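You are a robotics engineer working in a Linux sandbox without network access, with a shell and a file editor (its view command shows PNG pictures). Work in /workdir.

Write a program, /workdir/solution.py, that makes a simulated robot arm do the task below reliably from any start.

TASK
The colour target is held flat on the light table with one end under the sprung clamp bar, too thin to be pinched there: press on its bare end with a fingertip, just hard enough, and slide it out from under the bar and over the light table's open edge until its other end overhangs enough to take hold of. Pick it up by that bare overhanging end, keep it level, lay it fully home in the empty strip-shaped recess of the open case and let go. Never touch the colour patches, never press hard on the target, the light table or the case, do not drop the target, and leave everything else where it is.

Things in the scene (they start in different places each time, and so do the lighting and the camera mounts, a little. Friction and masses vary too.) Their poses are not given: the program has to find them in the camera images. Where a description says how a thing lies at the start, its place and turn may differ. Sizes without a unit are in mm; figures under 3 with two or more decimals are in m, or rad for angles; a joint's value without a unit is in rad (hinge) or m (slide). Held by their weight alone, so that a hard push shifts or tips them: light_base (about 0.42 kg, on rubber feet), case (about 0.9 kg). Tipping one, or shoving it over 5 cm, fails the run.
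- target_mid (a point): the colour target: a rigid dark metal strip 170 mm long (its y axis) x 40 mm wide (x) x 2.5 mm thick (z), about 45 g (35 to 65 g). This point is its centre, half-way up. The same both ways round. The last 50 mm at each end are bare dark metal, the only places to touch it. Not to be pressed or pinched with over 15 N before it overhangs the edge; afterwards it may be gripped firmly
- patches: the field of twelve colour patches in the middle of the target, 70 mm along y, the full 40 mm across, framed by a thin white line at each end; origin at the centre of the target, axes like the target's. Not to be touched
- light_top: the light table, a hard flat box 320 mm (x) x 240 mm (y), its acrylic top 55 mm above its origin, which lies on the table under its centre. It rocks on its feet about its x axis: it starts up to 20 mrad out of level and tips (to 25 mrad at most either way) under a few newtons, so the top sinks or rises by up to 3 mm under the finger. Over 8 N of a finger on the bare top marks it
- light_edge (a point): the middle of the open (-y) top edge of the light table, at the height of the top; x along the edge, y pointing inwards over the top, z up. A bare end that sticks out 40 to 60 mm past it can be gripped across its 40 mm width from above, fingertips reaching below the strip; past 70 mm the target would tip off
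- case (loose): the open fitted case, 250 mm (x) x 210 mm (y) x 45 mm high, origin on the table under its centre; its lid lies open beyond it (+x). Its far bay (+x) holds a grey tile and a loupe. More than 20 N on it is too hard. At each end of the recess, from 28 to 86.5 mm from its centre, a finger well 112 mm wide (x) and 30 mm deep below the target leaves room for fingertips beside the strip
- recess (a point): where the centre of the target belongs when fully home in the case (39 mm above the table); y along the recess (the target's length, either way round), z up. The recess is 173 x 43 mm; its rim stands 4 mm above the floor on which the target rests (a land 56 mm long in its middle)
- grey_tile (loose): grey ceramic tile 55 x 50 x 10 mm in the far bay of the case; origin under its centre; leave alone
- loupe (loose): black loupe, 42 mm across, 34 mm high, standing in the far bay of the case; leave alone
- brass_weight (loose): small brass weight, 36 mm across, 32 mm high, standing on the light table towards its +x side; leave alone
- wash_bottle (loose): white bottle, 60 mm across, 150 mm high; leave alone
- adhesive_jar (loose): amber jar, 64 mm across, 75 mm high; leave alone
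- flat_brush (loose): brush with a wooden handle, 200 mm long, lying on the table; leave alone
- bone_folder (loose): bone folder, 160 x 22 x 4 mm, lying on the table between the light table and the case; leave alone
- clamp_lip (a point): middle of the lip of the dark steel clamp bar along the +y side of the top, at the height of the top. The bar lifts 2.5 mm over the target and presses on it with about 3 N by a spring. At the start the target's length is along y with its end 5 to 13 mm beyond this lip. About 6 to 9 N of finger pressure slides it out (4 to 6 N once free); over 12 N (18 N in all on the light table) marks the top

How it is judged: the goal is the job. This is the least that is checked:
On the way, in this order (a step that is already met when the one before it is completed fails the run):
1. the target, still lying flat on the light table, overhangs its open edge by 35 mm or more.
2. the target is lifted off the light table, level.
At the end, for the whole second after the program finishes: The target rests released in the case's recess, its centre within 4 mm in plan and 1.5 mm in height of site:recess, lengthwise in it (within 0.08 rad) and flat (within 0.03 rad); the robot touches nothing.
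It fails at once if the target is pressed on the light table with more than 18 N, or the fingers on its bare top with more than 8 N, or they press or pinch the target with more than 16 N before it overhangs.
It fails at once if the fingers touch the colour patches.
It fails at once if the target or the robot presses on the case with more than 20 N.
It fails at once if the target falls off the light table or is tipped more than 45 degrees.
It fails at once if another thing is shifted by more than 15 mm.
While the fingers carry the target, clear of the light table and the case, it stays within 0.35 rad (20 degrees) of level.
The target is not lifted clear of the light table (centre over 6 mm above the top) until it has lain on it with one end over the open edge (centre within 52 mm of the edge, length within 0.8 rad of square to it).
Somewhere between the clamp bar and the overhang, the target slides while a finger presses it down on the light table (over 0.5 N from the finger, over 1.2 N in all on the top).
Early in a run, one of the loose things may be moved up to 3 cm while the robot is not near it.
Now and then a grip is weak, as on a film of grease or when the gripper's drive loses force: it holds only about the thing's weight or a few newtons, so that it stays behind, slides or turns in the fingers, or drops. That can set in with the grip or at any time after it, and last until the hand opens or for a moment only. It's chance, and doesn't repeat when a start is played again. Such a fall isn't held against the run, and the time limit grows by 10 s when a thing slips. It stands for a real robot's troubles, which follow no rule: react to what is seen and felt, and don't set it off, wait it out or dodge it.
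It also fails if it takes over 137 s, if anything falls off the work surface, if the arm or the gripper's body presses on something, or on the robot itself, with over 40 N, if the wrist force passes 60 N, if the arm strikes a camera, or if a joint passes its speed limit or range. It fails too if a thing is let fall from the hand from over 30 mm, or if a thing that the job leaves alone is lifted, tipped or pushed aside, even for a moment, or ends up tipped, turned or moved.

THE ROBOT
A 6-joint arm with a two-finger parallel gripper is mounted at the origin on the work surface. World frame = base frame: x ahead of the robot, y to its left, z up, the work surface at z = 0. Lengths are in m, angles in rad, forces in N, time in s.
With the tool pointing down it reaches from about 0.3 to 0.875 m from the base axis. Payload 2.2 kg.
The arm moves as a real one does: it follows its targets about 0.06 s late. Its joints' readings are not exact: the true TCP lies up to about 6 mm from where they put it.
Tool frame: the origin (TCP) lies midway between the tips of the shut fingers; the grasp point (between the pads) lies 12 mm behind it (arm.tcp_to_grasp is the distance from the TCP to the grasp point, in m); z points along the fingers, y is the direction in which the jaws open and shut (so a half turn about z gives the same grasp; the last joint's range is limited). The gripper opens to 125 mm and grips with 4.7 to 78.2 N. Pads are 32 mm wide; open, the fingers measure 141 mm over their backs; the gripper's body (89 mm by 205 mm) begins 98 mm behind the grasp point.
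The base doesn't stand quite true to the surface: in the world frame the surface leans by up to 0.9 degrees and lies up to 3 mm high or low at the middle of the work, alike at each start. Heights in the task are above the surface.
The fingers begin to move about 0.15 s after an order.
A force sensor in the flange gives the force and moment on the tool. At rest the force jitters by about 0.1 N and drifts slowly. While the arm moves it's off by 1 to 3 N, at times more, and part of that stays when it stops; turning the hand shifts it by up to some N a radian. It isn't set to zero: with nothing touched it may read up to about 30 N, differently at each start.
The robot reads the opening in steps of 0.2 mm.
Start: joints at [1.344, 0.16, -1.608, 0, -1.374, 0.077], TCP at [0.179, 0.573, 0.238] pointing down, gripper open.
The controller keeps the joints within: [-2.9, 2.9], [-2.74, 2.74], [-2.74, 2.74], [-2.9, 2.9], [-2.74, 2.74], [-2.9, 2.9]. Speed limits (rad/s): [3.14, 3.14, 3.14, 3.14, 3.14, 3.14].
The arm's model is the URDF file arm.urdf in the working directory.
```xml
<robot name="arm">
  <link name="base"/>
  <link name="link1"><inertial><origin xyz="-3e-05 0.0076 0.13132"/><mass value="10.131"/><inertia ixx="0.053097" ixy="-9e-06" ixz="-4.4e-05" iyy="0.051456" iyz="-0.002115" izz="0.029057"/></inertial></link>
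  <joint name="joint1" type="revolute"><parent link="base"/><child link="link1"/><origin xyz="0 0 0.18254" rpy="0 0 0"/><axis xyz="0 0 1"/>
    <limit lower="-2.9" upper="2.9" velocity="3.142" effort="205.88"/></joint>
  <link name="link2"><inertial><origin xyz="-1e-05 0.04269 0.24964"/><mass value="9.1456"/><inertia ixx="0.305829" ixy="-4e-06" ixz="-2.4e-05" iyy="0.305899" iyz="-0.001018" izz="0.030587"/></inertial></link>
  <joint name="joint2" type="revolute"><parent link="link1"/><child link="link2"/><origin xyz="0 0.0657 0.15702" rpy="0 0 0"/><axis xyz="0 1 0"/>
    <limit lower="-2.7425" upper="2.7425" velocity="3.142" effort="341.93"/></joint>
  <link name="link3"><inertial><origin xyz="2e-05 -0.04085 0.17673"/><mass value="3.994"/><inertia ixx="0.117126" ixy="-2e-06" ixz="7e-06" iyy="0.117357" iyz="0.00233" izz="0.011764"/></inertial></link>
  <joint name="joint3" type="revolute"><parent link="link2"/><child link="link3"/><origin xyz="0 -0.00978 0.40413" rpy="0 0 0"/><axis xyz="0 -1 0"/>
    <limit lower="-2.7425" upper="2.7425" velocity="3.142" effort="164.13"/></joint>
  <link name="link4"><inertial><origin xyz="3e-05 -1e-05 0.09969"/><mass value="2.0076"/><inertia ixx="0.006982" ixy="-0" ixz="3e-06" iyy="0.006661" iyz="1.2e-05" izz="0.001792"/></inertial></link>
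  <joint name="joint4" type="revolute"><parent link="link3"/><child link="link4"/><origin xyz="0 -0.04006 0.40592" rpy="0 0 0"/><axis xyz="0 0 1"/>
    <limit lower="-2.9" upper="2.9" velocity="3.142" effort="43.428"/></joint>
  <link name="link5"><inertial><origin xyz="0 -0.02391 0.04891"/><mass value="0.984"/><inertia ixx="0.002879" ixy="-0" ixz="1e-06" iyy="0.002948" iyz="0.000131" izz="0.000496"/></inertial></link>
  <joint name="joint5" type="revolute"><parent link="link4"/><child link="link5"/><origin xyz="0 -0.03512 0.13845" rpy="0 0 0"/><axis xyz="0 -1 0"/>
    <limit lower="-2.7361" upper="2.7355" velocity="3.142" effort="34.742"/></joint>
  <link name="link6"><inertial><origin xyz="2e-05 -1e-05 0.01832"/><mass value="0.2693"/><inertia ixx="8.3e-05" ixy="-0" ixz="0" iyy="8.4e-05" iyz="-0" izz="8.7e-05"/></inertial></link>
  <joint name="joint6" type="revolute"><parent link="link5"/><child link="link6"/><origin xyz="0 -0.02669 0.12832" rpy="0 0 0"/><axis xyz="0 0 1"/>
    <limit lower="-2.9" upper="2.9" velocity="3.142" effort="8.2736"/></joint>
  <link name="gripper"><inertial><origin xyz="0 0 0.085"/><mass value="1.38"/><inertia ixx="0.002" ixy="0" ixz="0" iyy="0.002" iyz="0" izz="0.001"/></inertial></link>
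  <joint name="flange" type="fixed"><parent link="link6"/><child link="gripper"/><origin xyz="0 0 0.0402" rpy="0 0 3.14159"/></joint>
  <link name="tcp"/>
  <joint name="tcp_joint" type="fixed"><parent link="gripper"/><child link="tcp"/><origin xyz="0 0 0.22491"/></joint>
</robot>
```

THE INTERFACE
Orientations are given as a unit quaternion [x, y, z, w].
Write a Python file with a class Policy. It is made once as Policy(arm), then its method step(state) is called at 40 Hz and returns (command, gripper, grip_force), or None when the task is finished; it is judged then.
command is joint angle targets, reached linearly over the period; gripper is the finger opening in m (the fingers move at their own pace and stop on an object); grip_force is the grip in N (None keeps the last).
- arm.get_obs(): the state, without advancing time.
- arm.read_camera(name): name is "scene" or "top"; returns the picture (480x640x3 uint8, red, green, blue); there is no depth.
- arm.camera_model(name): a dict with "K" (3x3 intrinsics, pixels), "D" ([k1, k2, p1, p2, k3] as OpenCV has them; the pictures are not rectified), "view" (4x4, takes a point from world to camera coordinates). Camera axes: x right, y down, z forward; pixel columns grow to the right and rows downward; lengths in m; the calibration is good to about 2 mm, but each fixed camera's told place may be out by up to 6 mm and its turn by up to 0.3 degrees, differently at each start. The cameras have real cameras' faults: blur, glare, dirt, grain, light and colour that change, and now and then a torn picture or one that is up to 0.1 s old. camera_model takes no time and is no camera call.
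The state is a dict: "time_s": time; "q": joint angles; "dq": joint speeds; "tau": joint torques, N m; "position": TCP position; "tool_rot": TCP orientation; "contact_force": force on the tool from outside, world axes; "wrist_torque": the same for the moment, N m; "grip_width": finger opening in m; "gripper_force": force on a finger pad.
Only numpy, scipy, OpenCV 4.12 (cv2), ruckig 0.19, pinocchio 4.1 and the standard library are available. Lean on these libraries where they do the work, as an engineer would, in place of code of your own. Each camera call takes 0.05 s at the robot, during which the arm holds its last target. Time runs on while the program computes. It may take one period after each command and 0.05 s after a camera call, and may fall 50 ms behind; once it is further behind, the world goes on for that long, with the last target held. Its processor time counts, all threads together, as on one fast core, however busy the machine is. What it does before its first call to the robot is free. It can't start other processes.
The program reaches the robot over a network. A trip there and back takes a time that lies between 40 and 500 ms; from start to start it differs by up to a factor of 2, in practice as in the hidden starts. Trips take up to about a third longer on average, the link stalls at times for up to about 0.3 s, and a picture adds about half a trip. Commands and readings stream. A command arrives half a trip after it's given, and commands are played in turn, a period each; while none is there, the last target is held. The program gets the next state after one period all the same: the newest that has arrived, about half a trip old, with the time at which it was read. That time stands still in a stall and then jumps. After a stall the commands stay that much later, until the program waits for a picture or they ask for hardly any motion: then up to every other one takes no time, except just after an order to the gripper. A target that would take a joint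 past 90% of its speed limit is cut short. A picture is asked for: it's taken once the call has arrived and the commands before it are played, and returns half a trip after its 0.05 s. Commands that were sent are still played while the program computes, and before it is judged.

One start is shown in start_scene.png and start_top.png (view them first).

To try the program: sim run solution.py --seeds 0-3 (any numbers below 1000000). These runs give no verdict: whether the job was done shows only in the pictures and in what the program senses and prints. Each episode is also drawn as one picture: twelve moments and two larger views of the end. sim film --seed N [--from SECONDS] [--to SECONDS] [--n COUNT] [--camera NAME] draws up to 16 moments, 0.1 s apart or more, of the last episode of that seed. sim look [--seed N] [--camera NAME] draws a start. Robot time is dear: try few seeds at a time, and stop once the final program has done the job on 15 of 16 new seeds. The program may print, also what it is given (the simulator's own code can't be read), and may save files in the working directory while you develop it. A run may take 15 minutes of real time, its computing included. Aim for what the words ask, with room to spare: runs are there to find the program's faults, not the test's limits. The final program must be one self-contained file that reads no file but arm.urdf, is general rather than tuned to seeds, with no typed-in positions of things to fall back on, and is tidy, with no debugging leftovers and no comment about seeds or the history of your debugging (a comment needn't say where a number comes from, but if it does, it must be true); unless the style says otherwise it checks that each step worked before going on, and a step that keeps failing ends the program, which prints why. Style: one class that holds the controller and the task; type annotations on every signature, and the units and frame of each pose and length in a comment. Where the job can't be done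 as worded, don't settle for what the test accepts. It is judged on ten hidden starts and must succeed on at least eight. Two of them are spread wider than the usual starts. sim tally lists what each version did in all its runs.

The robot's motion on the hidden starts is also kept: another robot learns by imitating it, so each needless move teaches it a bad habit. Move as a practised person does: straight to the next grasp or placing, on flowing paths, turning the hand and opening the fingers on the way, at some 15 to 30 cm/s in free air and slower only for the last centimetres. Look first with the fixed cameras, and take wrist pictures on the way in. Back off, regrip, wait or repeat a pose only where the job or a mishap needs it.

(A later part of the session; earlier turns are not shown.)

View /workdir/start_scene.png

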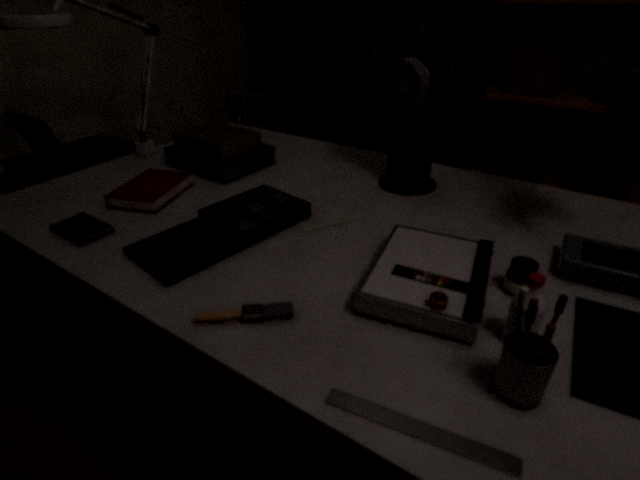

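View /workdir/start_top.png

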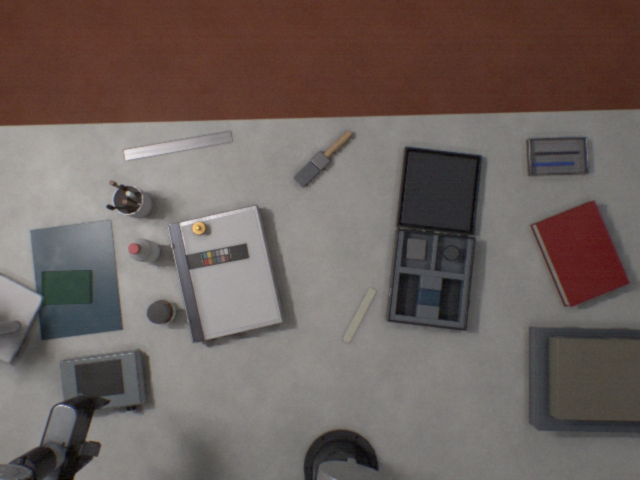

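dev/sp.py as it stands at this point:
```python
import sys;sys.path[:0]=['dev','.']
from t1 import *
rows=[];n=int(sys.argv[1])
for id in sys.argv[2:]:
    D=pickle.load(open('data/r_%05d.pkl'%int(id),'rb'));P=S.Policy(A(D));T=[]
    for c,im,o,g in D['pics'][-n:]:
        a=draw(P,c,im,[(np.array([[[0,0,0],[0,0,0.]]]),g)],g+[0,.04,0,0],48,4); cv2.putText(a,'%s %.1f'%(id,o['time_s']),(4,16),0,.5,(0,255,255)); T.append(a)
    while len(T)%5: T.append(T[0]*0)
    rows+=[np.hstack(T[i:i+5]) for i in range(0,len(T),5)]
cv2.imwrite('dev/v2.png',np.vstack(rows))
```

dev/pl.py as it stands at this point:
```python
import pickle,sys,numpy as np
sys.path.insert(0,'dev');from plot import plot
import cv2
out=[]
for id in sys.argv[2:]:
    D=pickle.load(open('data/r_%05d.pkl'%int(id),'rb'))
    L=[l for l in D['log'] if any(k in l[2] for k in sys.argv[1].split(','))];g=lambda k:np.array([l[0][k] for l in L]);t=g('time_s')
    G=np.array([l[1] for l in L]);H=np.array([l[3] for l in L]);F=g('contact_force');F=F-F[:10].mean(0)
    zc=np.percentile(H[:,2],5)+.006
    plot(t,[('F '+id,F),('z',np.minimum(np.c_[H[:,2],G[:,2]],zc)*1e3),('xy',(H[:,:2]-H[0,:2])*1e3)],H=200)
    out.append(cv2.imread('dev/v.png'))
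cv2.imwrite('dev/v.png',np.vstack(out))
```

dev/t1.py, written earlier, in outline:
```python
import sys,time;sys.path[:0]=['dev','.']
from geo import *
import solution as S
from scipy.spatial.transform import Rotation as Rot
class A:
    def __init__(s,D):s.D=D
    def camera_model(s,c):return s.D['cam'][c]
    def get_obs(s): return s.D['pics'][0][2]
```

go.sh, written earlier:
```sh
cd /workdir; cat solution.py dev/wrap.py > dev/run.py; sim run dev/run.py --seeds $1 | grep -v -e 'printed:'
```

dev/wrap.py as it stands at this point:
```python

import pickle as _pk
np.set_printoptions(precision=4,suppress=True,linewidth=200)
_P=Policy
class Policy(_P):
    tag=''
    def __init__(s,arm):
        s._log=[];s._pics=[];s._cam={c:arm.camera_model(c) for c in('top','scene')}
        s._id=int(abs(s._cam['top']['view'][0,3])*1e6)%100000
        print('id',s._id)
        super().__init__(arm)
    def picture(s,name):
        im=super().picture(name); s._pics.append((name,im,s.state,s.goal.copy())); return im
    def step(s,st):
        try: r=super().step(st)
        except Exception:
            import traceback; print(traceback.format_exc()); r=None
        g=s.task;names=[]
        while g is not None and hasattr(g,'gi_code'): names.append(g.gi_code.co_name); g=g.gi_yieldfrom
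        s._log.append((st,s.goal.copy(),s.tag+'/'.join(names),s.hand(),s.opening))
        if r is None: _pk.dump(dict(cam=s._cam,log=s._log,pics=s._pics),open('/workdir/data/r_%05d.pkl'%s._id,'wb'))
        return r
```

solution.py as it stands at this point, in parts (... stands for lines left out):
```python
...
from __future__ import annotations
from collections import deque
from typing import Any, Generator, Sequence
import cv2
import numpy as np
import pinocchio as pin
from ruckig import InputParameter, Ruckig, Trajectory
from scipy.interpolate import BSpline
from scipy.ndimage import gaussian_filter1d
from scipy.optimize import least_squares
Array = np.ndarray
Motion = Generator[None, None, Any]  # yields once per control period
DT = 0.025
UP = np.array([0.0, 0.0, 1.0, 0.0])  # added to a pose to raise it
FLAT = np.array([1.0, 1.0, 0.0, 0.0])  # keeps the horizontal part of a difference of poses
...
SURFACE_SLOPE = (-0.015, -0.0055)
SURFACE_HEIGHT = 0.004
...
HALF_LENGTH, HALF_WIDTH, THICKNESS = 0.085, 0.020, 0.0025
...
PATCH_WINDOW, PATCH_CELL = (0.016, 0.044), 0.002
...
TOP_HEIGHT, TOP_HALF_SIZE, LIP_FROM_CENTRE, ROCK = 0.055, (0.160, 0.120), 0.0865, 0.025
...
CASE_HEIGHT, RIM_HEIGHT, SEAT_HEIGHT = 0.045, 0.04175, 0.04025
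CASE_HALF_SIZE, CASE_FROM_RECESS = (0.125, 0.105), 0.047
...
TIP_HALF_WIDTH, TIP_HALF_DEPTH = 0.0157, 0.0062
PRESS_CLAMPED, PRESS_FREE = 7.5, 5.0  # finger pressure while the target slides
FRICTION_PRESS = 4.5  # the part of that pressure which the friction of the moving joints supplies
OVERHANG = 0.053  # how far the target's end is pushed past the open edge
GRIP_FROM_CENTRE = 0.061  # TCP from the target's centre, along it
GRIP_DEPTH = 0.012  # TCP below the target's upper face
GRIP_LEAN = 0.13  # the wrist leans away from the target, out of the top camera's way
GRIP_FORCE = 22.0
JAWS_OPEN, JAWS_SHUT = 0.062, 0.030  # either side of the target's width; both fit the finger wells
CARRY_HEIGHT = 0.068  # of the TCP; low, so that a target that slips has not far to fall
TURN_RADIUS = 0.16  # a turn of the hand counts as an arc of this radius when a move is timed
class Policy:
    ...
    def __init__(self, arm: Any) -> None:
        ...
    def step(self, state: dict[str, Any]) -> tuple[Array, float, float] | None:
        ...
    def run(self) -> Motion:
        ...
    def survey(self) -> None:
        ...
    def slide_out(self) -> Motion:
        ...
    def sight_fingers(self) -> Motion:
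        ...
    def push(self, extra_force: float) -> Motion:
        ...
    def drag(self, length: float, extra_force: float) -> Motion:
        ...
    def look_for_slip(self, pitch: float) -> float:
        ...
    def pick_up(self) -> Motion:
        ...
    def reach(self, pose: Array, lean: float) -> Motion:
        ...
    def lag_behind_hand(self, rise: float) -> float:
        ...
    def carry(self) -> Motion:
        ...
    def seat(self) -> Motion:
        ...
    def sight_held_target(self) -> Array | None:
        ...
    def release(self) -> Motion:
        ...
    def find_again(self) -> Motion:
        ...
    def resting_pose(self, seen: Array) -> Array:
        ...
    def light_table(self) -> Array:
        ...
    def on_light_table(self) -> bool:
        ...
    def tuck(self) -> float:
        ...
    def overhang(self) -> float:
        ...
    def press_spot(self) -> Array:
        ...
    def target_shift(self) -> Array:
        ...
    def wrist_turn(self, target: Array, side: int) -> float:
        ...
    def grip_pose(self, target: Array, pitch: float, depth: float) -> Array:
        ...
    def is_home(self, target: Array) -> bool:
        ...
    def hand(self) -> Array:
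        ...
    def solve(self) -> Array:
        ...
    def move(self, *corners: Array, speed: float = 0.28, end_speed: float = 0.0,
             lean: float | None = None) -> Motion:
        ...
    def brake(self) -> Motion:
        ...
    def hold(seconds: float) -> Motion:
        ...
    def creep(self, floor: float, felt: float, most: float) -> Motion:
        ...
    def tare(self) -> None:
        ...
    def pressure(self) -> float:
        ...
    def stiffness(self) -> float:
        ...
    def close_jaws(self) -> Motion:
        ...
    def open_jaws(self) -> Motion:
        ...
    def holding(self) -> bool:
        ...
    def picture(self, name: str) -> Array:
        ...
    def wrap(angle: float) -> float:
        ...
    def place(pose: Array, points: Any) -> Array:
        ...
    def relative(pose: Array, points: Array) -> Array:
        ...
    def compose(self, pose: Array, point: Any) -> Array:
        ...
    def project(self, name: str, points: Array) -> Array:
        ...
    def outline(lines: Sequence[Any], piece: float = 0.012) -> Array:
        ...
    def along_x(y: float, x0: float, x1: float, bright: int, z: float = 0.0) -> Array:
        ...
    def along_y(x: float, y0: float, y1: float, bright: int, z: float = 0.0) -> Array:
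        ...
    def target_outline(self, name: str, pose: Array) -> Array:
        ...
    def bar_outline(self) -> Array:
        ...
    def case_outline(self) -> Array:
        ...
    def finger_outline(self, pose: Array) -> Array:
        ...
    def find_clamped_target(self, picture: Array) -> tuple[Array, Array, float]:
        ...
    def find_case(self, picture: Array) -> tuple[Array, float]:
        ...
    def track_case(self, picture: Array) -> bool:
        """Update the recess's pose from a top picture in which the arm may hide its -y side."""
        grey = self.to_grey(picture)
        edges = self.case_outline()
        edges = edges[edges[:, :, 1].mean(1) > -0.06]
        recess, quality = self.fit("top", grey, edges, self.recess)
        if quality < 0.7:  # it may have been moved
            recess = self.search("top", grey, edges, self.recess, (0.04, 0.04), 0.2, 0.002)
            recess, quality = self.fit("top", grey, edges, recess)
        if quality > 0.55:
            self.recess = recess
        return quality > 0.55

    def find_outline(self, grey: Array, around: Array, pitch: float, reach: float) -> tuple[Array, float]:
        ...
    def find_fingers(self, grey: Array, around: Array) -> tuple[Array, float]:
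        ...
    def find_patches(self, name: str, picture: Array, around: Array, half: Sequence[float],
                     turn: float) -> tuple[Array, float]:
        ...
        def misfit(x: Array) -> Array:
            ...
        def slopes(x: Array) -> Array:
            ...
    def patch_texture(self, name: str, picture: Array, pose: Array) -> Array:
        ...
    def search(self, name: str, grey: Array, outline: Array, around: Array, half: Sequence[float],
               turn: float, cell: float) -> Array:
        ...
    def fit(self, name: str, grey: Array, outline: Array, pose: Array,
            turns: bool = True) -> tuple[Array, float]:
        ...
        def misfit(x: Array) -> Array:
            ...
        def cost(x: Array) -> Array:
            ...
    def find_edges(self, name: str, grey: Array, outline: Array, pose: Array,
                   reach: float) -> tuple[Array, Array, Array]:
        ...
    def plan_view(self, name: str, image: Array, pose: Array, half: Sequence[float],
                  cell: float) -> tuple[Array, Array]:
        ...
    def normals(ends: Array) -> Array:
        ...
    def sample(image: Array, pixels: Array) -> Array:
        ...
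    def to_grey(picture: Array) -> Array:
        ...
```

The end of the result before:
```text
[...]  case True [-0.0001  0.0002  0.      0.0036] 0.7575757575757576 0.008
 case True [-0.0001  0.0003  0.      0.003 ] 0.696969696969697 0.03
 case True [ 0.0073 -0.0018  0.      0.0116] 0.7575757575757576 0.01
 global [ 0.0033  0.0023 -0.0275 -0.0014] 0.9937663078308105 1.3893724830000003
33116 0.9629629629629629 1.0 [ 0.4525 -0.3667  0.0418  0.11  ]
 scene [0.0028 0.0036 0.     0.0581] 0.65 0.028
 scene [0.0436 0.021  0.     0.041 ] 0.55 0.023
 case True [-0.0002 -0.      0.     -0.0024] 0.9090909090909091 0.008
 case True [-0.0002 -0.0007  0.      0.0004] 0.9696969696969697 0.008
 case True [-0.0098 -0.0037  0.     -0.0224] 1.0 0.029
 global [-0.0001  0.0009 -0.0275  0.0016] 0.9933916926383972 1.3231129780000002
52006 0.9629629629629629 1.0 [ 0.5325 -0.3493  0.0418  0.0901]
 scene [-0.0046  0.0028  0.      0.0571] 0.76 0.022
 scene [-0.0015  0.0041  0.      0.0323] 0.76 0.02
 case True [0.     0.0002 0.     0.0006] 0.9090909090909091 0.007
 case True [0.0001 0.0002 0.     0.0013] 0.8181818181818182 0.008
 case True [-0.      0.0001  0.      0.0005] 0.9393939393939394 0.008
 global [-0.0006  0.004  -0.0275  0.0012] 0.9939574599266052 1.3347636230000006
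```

```bash
cd /workdir; python3 - <<'E'
s=open('solution.py').read()
s=s.replace('''            recess = self.search("top", grey, edges, self.recess, (0.04, 0.04), 0.2, 0.002)
            recess, quality = self.fit("top", grey, edges, recess)
''','''            moved = self.search("top", grey, edges, self.recess, (0.04, 0.04), 0.2, 0.002)
            recess, quality = max((recess, quality), self.fit("top", grey, edges, moved),
                                  key=lambda fit: fit[1])
''')
open('solution.py','w').write(s)
E
cat > dev/wrap.py <<'E'

import pickle as _pk
np.set_printoptions(precision=1,suppress=True,linewidth=200)
_P=Policy
class Policy(_P):
    def __init__(s,arm):
        s._log=[];s._pics=[];s._cam={c:arm.camera_model(c) for c in('top','scene')}
        s._id=int(abs(s._cam['top']['view'][0,3])*1e6)%100000
        print('id',s._id)
        super().__init__(arm)
    def T(s): return '%.1f'%s.state['time_s']
    def picture(s,name):
        raw=s.arm.read_camera; keep=[]
        class Arm:
            def read_camera(a,n): keep.append(raw(n)); return keep[0]
            def get_obs(a): return arm.get_obs()
        arm=s.arm; s.arm=Arm(); im=super().picture(name); s.arm=arm
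        s._pics.append((name,keep[0],s.state,s.goal.copy())); return im
    def survey(s):
        super().survey(); print(s.T(),'target',s.target*1e3,'recess',s.recess*1e3,'tuck %.1f'%(s.tuck()*1e3))
    def find_fingers(s,*a):
        r=super().find_fingers(*a); s._fq=r[1]; return r
    def find_outline(s,*a):
        r=super().find_outline(*a); s._oq=r[1]; s._od=np.r_[s.relative(a[1],r[0])[:2],r[0][3]-a[1][3]]; return r
    def sight_fingers(s):
        yield from super().sight_fingers(); print(s.T(),'offs',s.offset['top'][:2]*1e3,s.offset['scene'][:2]*1e3,'pitch %.0f q %.2f %.2f'%(s.pitch*1e3,s._oq,s._fq))
    def creep(s,floor,felt,most):
        r=yield from super().creep(floor,felt,most); print(s.T(),'creep',r,'z %.1f above floor %.1f'%(s.hand()[2]*1e3,(s.hand()[2]-floor)*1e3)); return r
    def drag(s,l,e):
        F=[];g=super().drag(l,e)
        try:
            while True: next(g); F.append(s.pressure()); yield
        except StopIteration as x:
            print(s.T(),'drag',x.value,'F min/med/max',np.percentile(F or [0],[0,50,100])); return x.value
    def look_for_slip(s,p):
        r=super().look_for_slip(p); print(s.T(),'slip',s._od*1e3,'q %.2f over %.1f'%(s._oq,s.overhang()*1e3)); return r
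    def find_patches(s,*a):
        r=super().find_patches(*a); s._m=r[1]; s._pd=np.r_[s.relative(a[2],r[0])[:2],r[0][3]-a[2][3]]; return r
    def lag_behind_hand(s,h):
        r=super().lag_behind_hand(h); print(s.T(),'lag %.1f'%(r*1e3),s._pd*1e3,'m %.2f w %.1f depth %.1f'%(s._m,s.state['grip_width']*1e3,s.depth*1e3)); return r
    def sight_held_target(s):
        r=super().sight_held_target()
        if r is not None: print(s.T(),'held',s._pd*1e3,'m %.2f'%s._m,'off',np.r_[s.relative(s.recess,r)[:2],r[3]-s.recess[3]]*1e3,'excess %.1f F %.1f'%((s.hand()[2]-SEAT_HEIGHT+s.depth)*1e3,s.pressure()))
        else: print(s.T(),'held none m %.2f'%s._m)
        return r
    def is_home(s,t):
        print(s.T(),'home?',np.r_[s.relative(s.recess,t)[:2],t[3]-s.recess[3]]*1e3,'m %.2f'%s._m); return super().is_home(t)
    def find_again(s):
        yield from super().find_again(); print(s.T(),'found',s.target*1e3,'pitch %.2f'%s.pitch)
    def inject(s,names): pass
    def step(s,st):
        try: r=super().step(st)
        except Exception:
            import traceback; print(traceback.format_exc()); r=None
        g=s.task;names=[]
        while g is not None and hasattr(g,'gi_code'): names.append(g.gi_code.co_name); g=g.gi_yieldfrom
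        if r is not None: r=s.inject(names) or r
        s._log.append((st,s.goal.copy(),'/'.join(names),s.hand(),s.opening))
        if r is None: _pk.dump(dict(cam=s._cam,log=s._log,pics=s._pics),open('/workdir/data/r_%05d.pkl'%s._id,'wb'))
        return r
E
bash dev/go.sh 0-3
```

```text
seed 0: ran (35.88 s, 0.24 s of it while the program computed)
  peaks (forces smoothed over 0.04 s; joint_speed as a share of its limit): {'wrist_N': 8.91, 'joint_speed': 0.31}
    id 45877
    0.5 target [ 616.5  123.1   57.5 -144.2] recess [ 432.8 -362.5   41.8   21. ] tuck 13.6
    5.0 offs [4.1 4. ] [-14.8  -4.6] pitch 19 q 1.00 0.88
    11.0 creep True z 55.4 above floor 7.9
    12.1 drag True F min/med/max [3.6 6.8 9.1]
    13.0 slip [ 1.8 -0.6  1.2] q 0.95 over -39.3
    16.3 drag True F min/med/max [4.7 5.9 8.4]
    17.2 slip [-0.3 -4.  -1.7] q 0.85 over 57.0
    22.1 lag 0.3 [-0.1 -0.5 31.6] m 0.77 w 39.7 depth 13.3
    25.4 held [ 0.8  0.5 34.4] m 0.91 off [ 0.7  1.4 33.1] excess 27.8 F -1.8
    31.0 creep True z 25.1 above floor 1.2
    31.6 held [-2.2  0.1 29.9] m 0.91 off [ 0.   0.  -5.1] excess -2.7 F 6.0
    34.3 home? [  0.8   0.1 -16.1] m 0.92
    The target is in the recess.
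seed 1: ran (34.73 s, 0.24 s of it while the program computed)
  peaks (forces smoothed over 0.04 s; joint_speed as a share of its limit): {'wrist_N': 9.02, 'joint_speed': 0.32}
    id 69953
    0.5 target [646.5 194.4  57.5 124.1] recess [ 498.4 -338.3   41.8  -56.9] tuck 10.6
    4.8 offs [-10.5  11.9] [-1.8  1.6] pitch -5 q 1.00 1.00
    10.6 creep True z 55.2 above floor 7.7
    11.6 drag True F min/med/max [4.  6.1 8.5]
    12.5 slip [  3.2   3.1 -30.2] q 0.85 over -39.4
    15.8 drag True F min/med/max [5.1 6.2 8.9]
    16.7 slip [ 0.7 -1.4 -8.8] q 0.85 over 53.0
    21.8 lag 3.6 [ 5.5  0.1 39.4] m 0.82 w 40.6 depth 12.6
    25.1 held [ 5.6 -1.7 67.9] m 0.95 off [ 5.9 -1.8 66.3] excess 27.3 F -0.2
    29.9 creep True z 26.7 above floor 2.1
    30.6 held [-4.4 -1.2 69.7] m 0.92 off [-0.3 -1.2  0.5] excess -1.8 F 5.2
    33.2 home? [  1.2  -0.9 -38. ] m 0.95
    The target is in the recess.
seed 2: ran (31.42 s, 0.23 s of it while the program computed)
  peaks (forces smoothed over 0.04 s; joint_speed as a share of its limit): {'wrist_N': 9.17, 'joint_speed': 0.28}
    id 33116
    0.3 target [ 456.5  130.6   57.5 -144.8] recess [ 452.5 -366.7   41.8  110. ] tuck 8.8
    4.2 offs [4.6 1.4] [-0.4  6.3] pitch 7 q 1.00 0.96
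    9.9 creep True z 55.7 above floor 8.2
    10.9 drag True F min/med/max [3.6 6.9 8.9]
    11.5 slip [1.6 0.7 9.4] q 0.95 over -34.3
    14.6 drag True F min/med/max [4.8 5.9 7.1]
    15.2 slip [-0.3 -2.1  0.8] q 0.85 over 55.1
    20.0 lag 1.2 [ 2.   1.3 11.7] m 0.67 w 40.0 depth 13.0
    22.8 held [ 4.1 -2.9 32.5] m 0.94 off [ 3.6 -2.4 32.6] excess 27.3 F -1.3
    27.3 creep True z 24.7 above floor 0.4
    27.8 held [-2.2 -0.1 34.5] m 0.94 off [-0.3 -0.1  1.7] excess -2.9 F 4.2
    29.9 home? [0.1 0.2 1.2] m 0.95
    The target is in the recess.
seed 3: ran (32.99 s, 0.23 s of it while the program computed)
  peaks (forces smoothed over 0.04 s; joint_speed as a share of its limit): {'wrist_N': 8.95, 'joint_speed': 0.29}
    id 52006
    0.4 target [437.6 296.7  57.5 -12.5] recess [ 532.5 -349.3   41.8   90.1] tuck 8.6
    3.9 offs [-7.7 -2.1] [-8.1  1.4] pitch -19 q 1.00 1.00
    9.9 creep True z 55.3 above floor 7.8
    10.9 drag True F min/med/max [3.5 6.2 9. ]
    11.6 slip [-0.2  2.5 -0.5] q 0.95 over -36.8
    14.7 drag True F min/med/max [4.9 6.2 8.3]
    15.6 slip [ -4.   -5.7 -37.9] q 0.90 over 58.7
    20.4 lag 4.3 [ 5.9  4.8 38.9] m 0.73 w 40.8 depth 12.2
    23.9 held [ 6.6 -0.6 84. ] m 0.93 off [ 6.  -0.5 82.4] excess 26.5 F -0.8
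    28.6 creep False z 25.3 above floor 0.2
    29.2 held [-4.9 -0.9 83.7] m 0.92 off [ 0.2 -0.7 -0.6] excess -3.0 F 2.5
    31.4 home? [ 0.3 -0.5 -0.8] m 0.91
    The target is in the recess.
seed 0 drawn, picture: /workdir/pics/film_23_0.png
seed 1 drawn, picture: /workdir/pics/film_23_1.png
seed 2 drawn, picture: /workdir/pics/film_23_2.png
seed 3 drawn, picture: /workdir/pics/film_23_3.png
4 run
```

View /workdir/pics/film_23_1.png

```bash
cd /workdir; python3 dev/sp.py 7 69953 52006 45877;  python3 dev/pl.py seat,release 45877 69953 52006
```

View /workdir/dev/v2.png

View /workdir/dev/v.png

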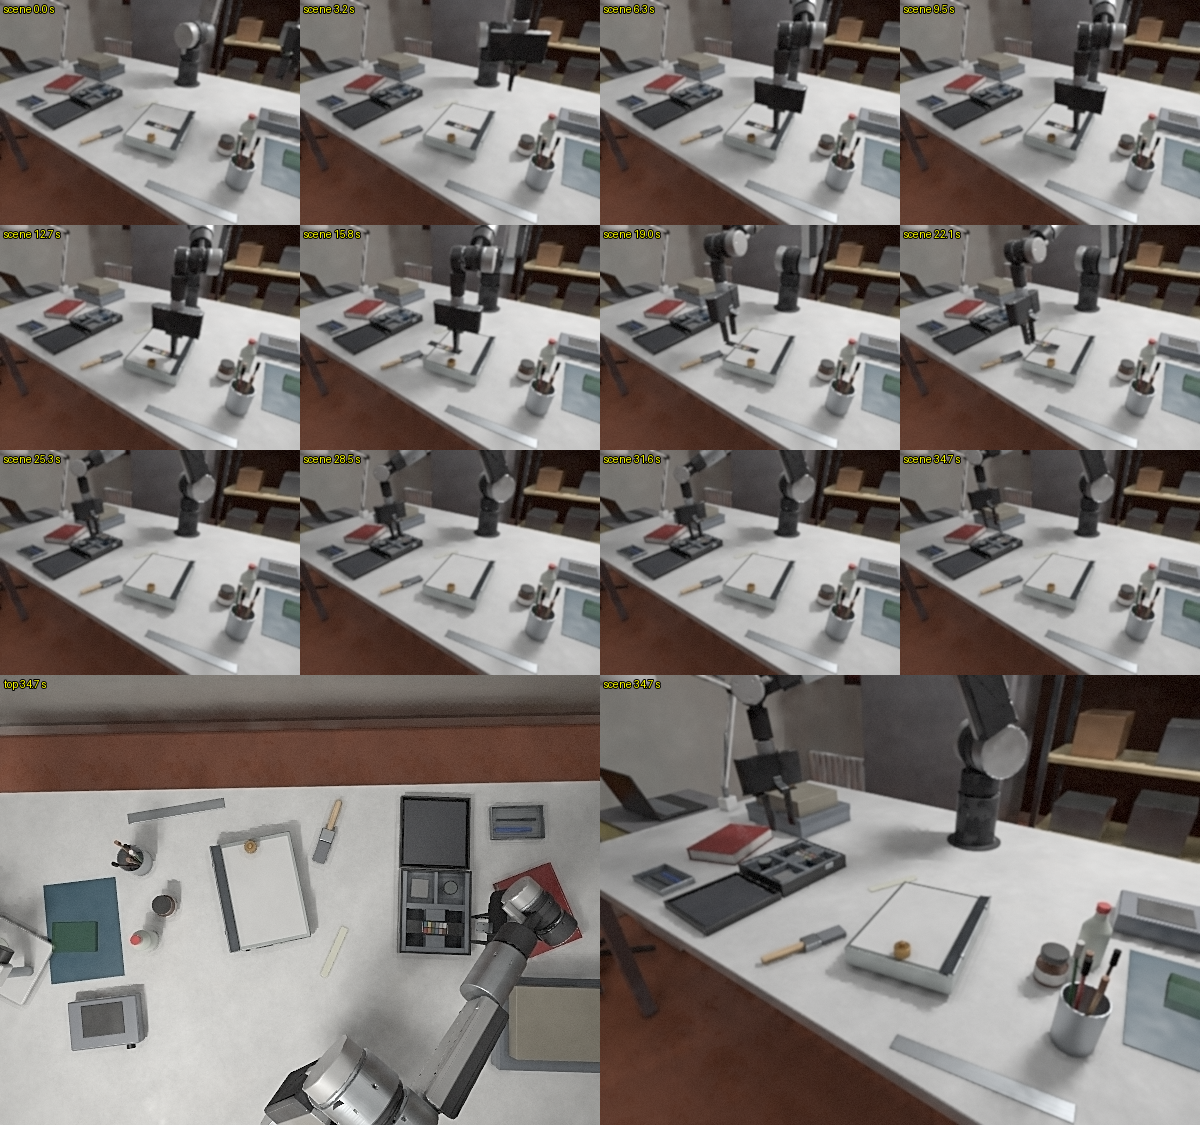

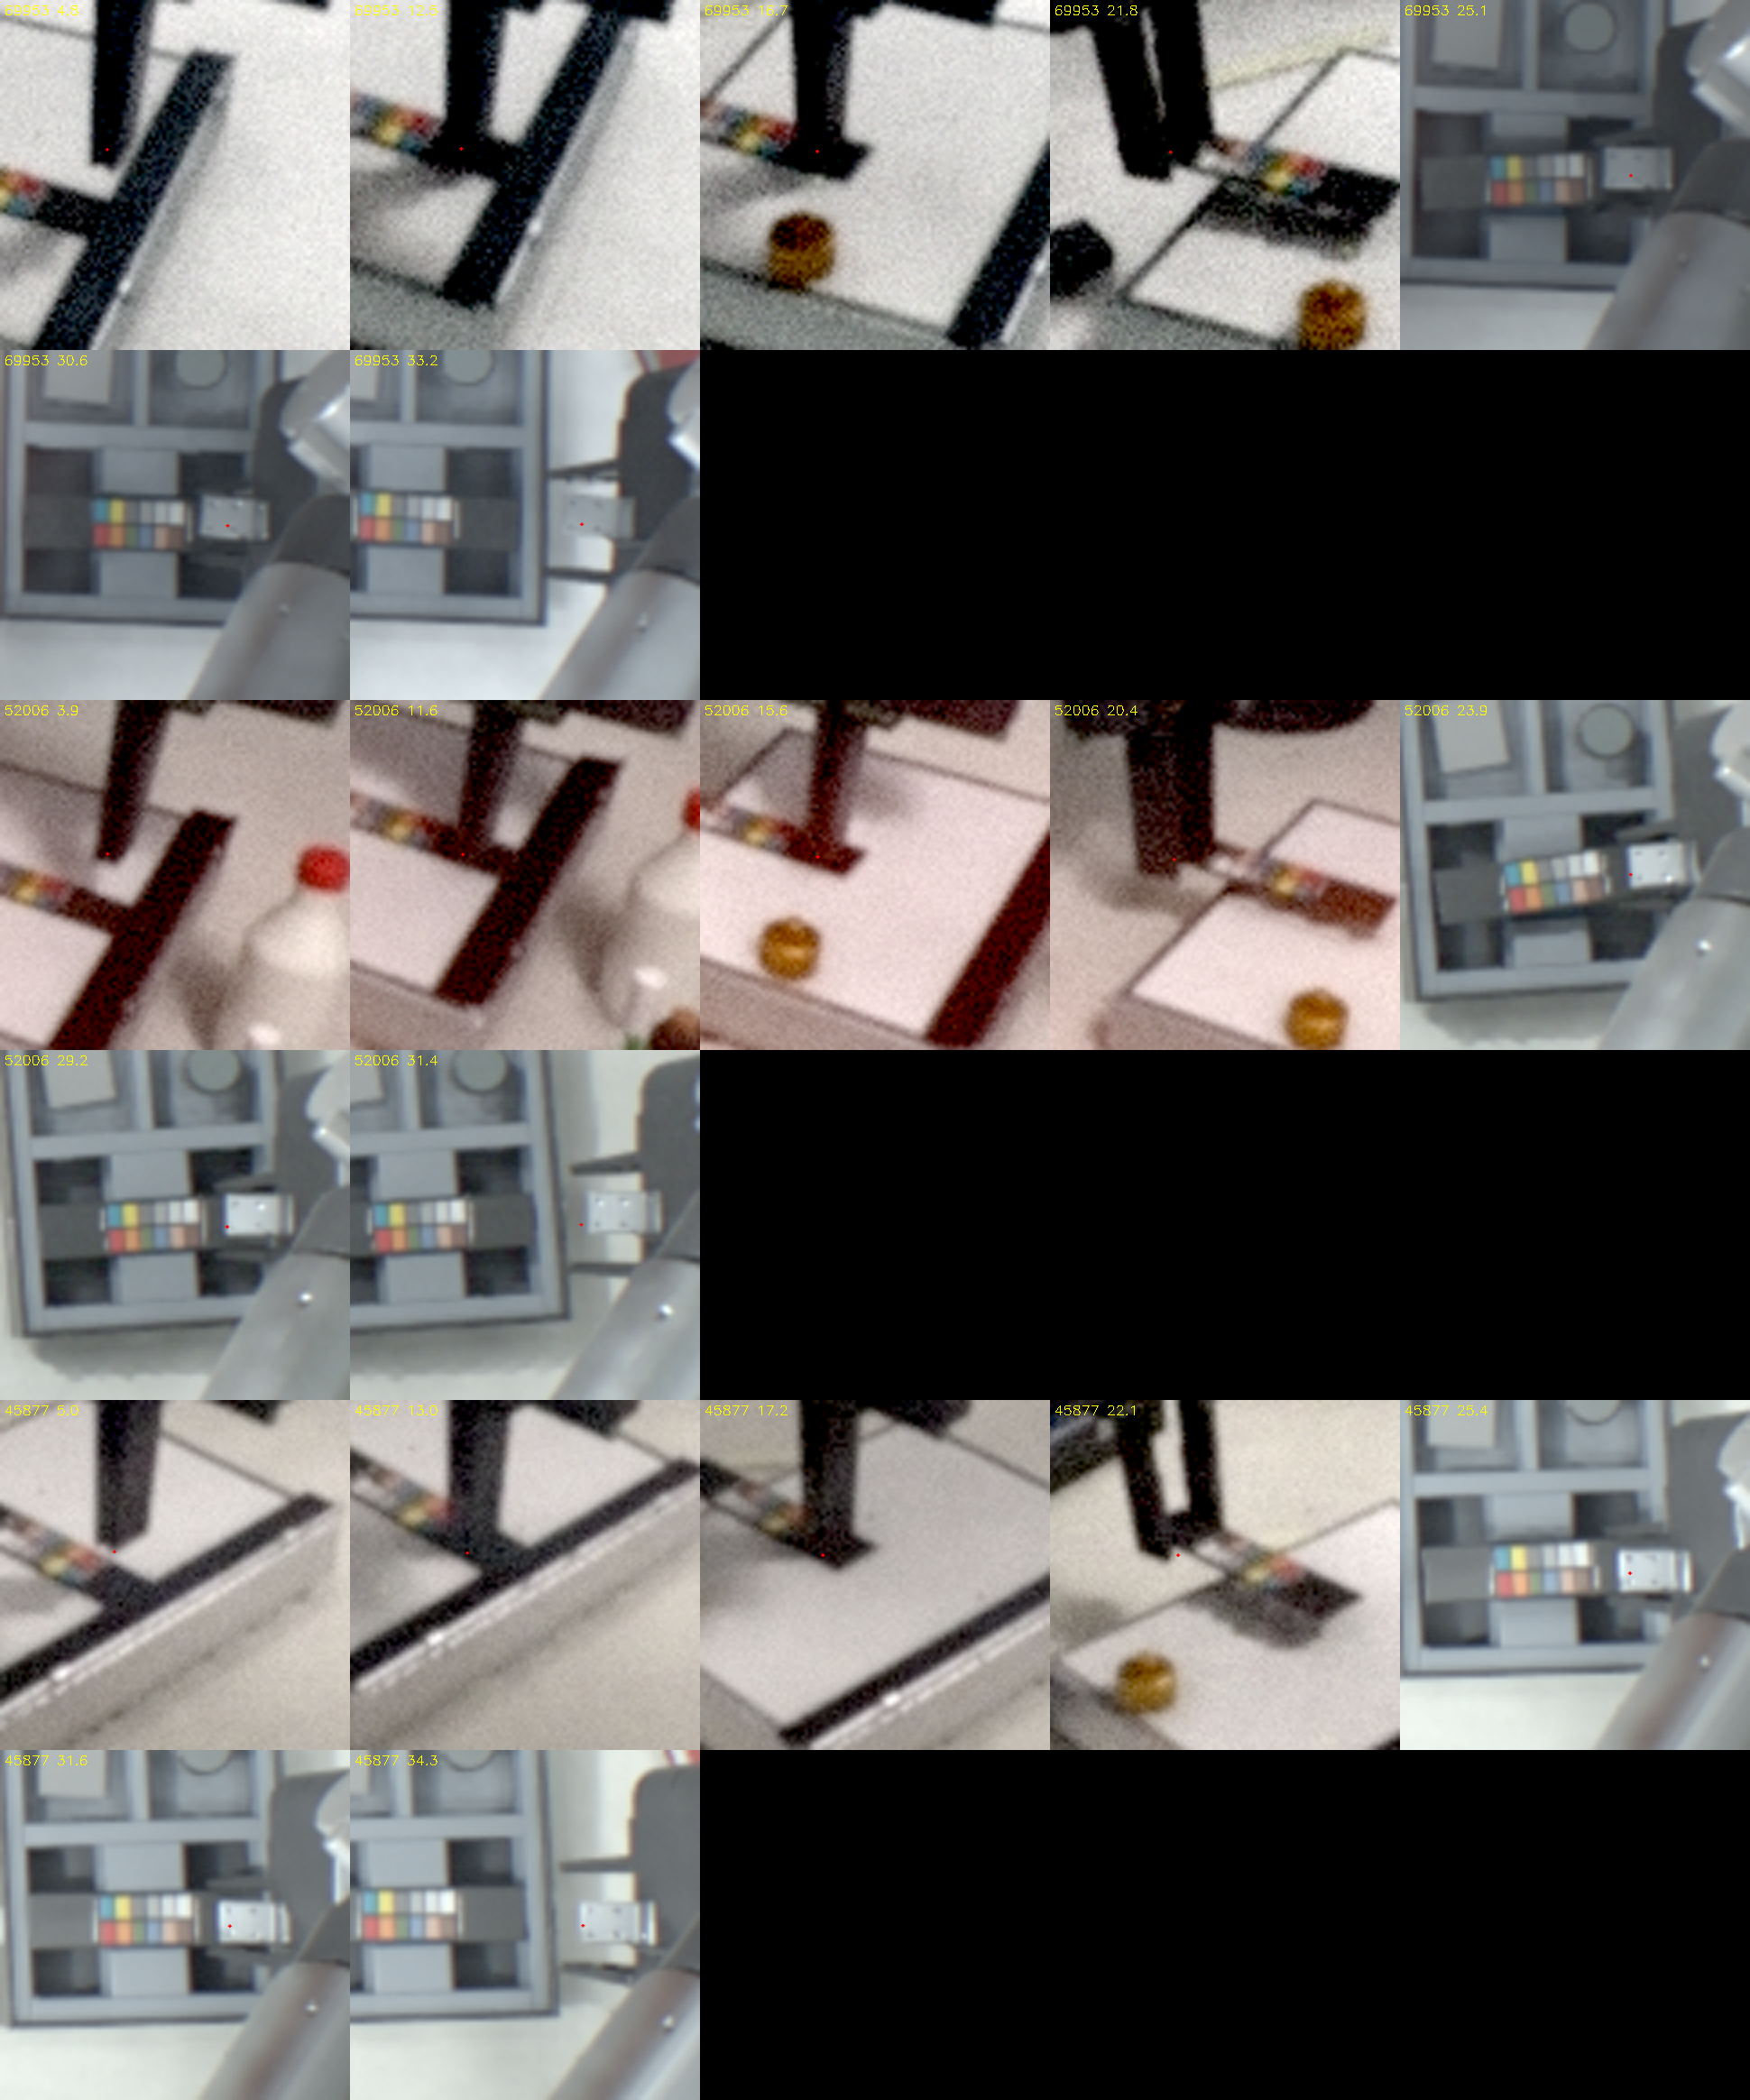

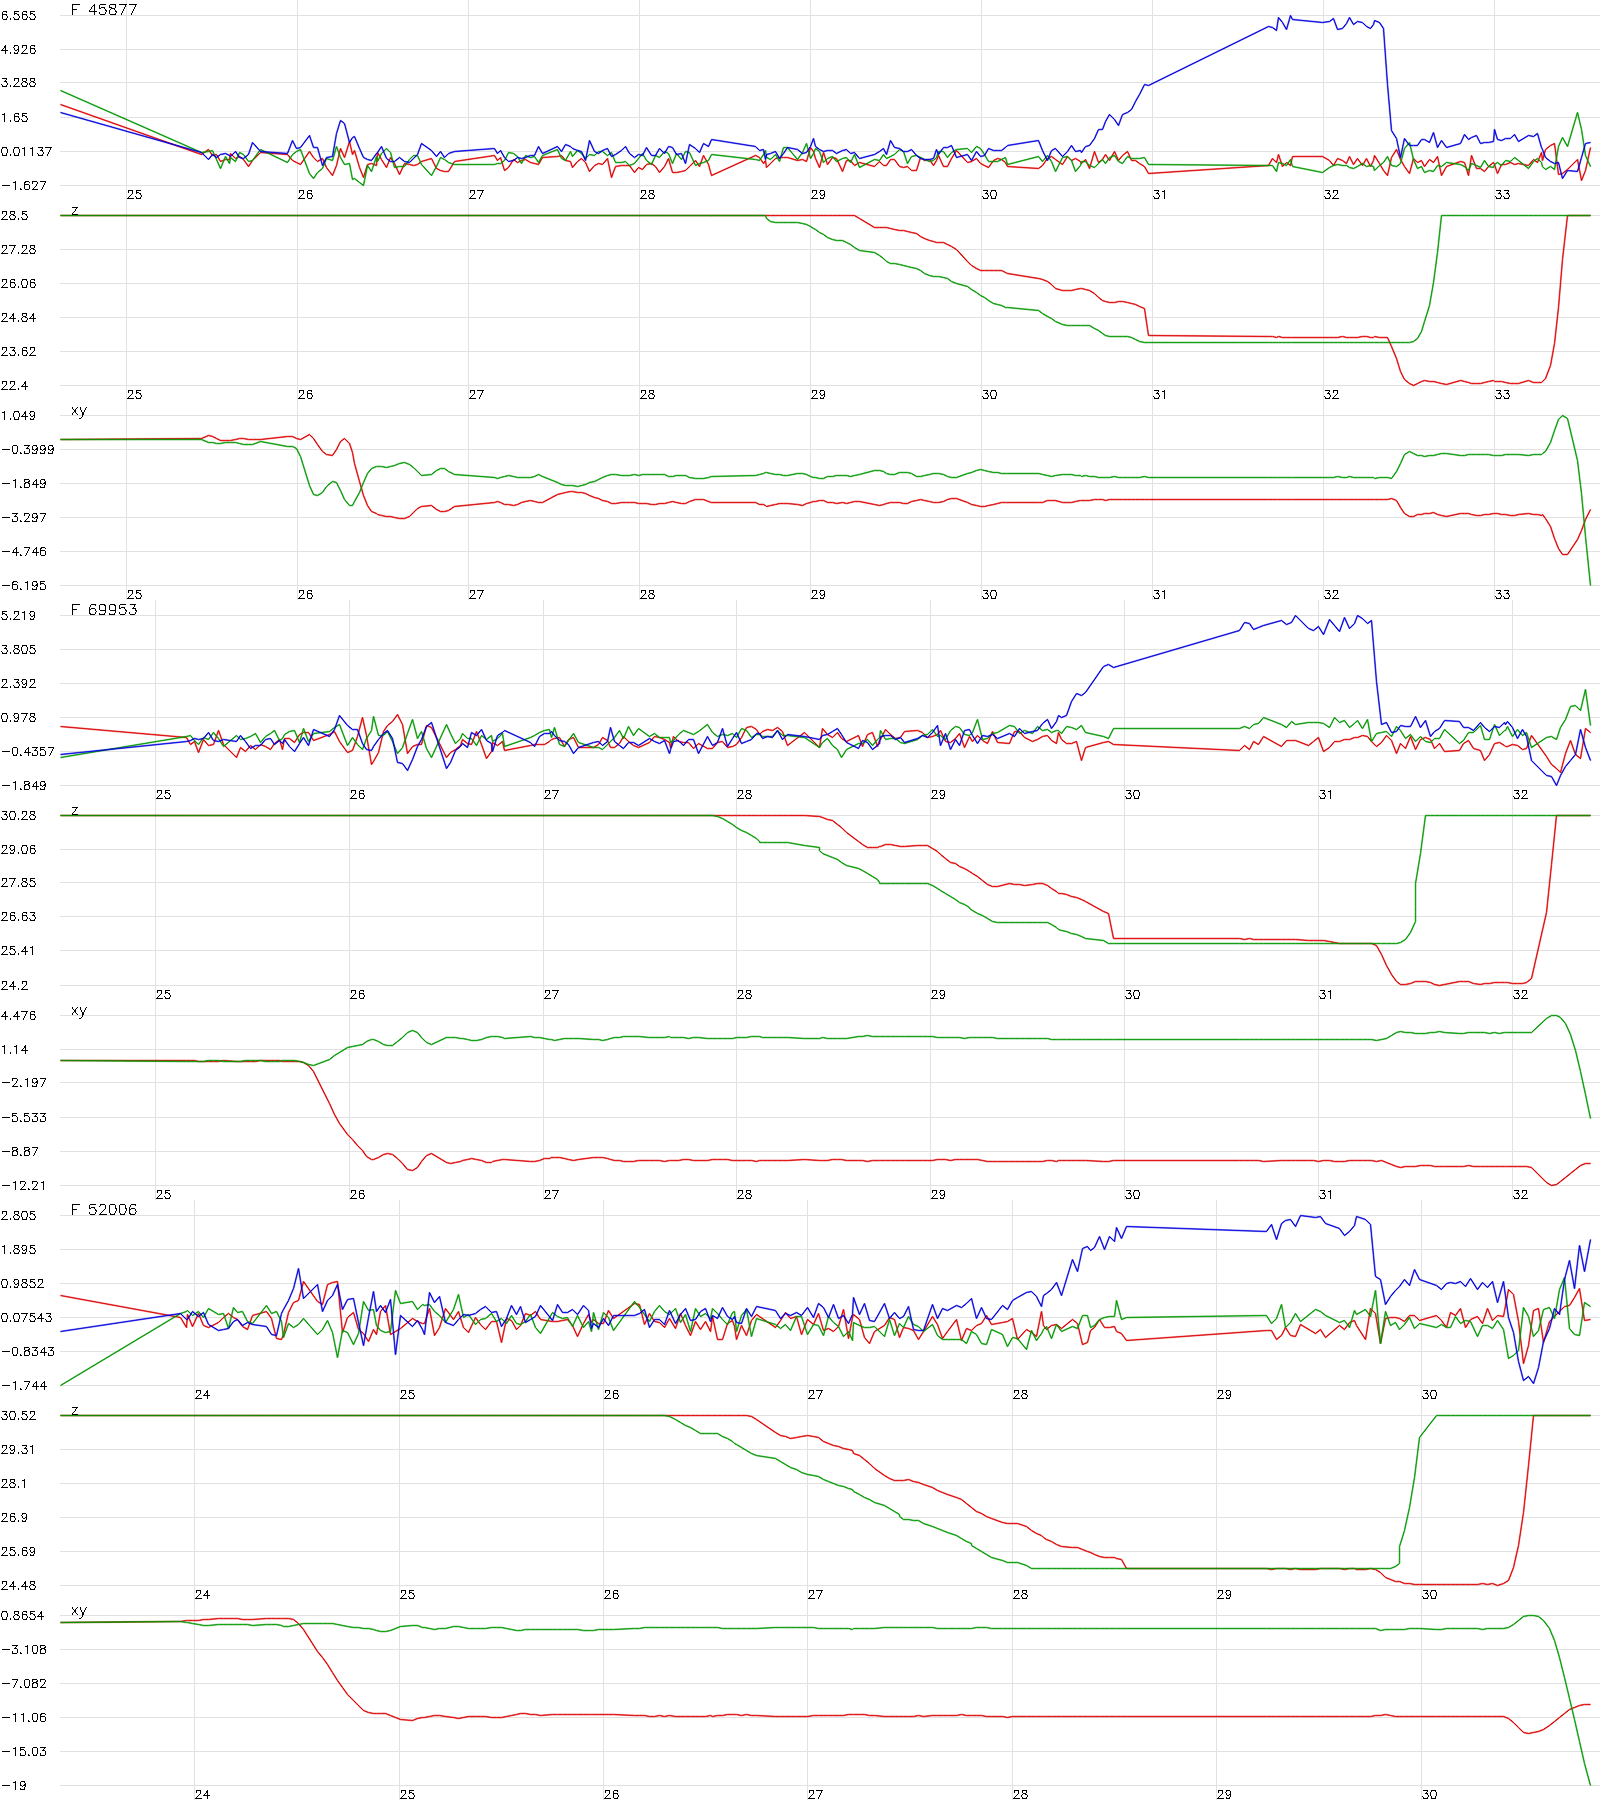

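```bash
cd /workdir; cat > dev/t5.py <<'E'
import sys;sys.path[:0]=['dev','.']
from t1 import *
sm=lambda im:cv2.GaussianBlur(im.astype(np.float32),(0,0),.6)
T=[]
for id in sys.argv[1:]:
    D=pickle.load(open('data/r_%05d.pkl'%int(id),'rb'));P=S.Policy(A(D));p0=sm(D['pics'][0][1])
    t,l,q=P.find_clamped_target(p0);c,im,o,g=D['pics'][1];P.state=o;h=P.hand();G=P.to_grey(sm(im))
    s,_=P.find_outline(G,t,0,.04);f,q=P.find_fingers(G,h+(s-t)*S.FLAT);e=P.finger_outline(f)
    E,n,cn=P.find_edges('scene',G,e,f,1.5);print(id,(f-h)*1e3,(s-t)*1e3,P.relative(f,P.cameras['scene']['centre']));print('  ',((E-P.project('scene',P.place(f,e.mean(1))))*n).sum(1).round(1))
    e2=P.target_outline('scene',s);E,n,cn=P.find_edges('scene',G,e2,s,1.5);print('  ',((E-P.project('scene',P.place(s,e2.mean(1))))*n).sum(1).round(1))
    T.append(draw(P,'scene',im,[(e,f),(e2,s)],f,24,10))
cv2.imwrite('dev/v.png',np.hstack(T))
E
python3 dev/t5.py 45877 69953 33116 52006
```

View /workdir/dev/v.png

```text
45877 [-14.8042  -4.5717   0.       0.    ] [-18.8713  -8.58     0.      19.8464] [0.6026 0.475  0.5151]
   [ 0.3  0.2  0.2  0.4  0.5  0.4  0.5  0.3  0.4  0.4  0.4  0.2  0.2  0.5  0.1  0.3  0.5  0.3  0.5  0.3  0.4 -0.9 -0.8 -0.8]
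   [-0.2 -0.4 -0.4 -0.5 -0.5 -0.4 -0.4 -0.4 -0.1 -0.6 -0.3 -0.5 -0.4 -0.4 -0.4 -0.4 -0.2 -0.5 -0.5 -0.3]
69953 [-1.8061  1.6081  0.      0.    ] [  8.6998 -10.3127   0.      -6.7676] [0.6704 0.1998 0.4766]
   [0.2 0.5 0.4 0.5 0.4 0.7 0.6 0.7 0.9 0.8 0.8 0.5 0.5 0.5 0.1 0.5 0.1 0.4 0.1 0.3 0.3 0.9 0.5 0.7]
   [-0.6 -0.7 -0.6 -0.6 -0.6 -0.6 -0.2 -0.7 -0.4 -0.7 -0.6 -0.9 -0.6 -0.7 -0.7 -0.5 -0.5 -0.6 -0.5 -0.8]
33116 [-0.4495  6.3023  0.      0.    ] [-5.0781  4.9303  0.     10.5102] [0.7668 0.4829 0.5007]
   [-0.2  0.1  0.2  0.2  0.5  0.4  0.4  0.1  0.2 -0.1  0.1  0.3  0.3  0.1  0.3  0.4  0.3  0.4  0.3  0.5  0.1 -0.4 -0.3 -0.5]
   [-0.3 -0.6 -0.3 -0.1 -0.3 -0.4 -0.2 -0.2 -0.2 -0.5 -0.5 -0.5  0.  -0.2 -0.3 -0.3 -0.2 -0.7 -0.6 -0.5]
52006 [-8.0976  1.4025  0.      0.    ] [ -0.3633   3.52     0.     -30.2073] [0.8601 0.2002 0.5021]
   [0.5 0.3 0.5 1.  1.  1.1 0.7 0.8 0.6 0.7 0.7 0.1 1.  0.4 0.6 0.7 0.6 0.7 0.8 0.6 0.6 0.7 0.6 0.6]
   [-0.3 -0.4 -0.7 -0.4 -0.4 -0.5 -0.4 -0.5 -0.3 -0.2 -0.5 -0.7 -0.5 -0.5 -0.4 -0.5 -0.  -0.3 -0.6 -0.3]
```

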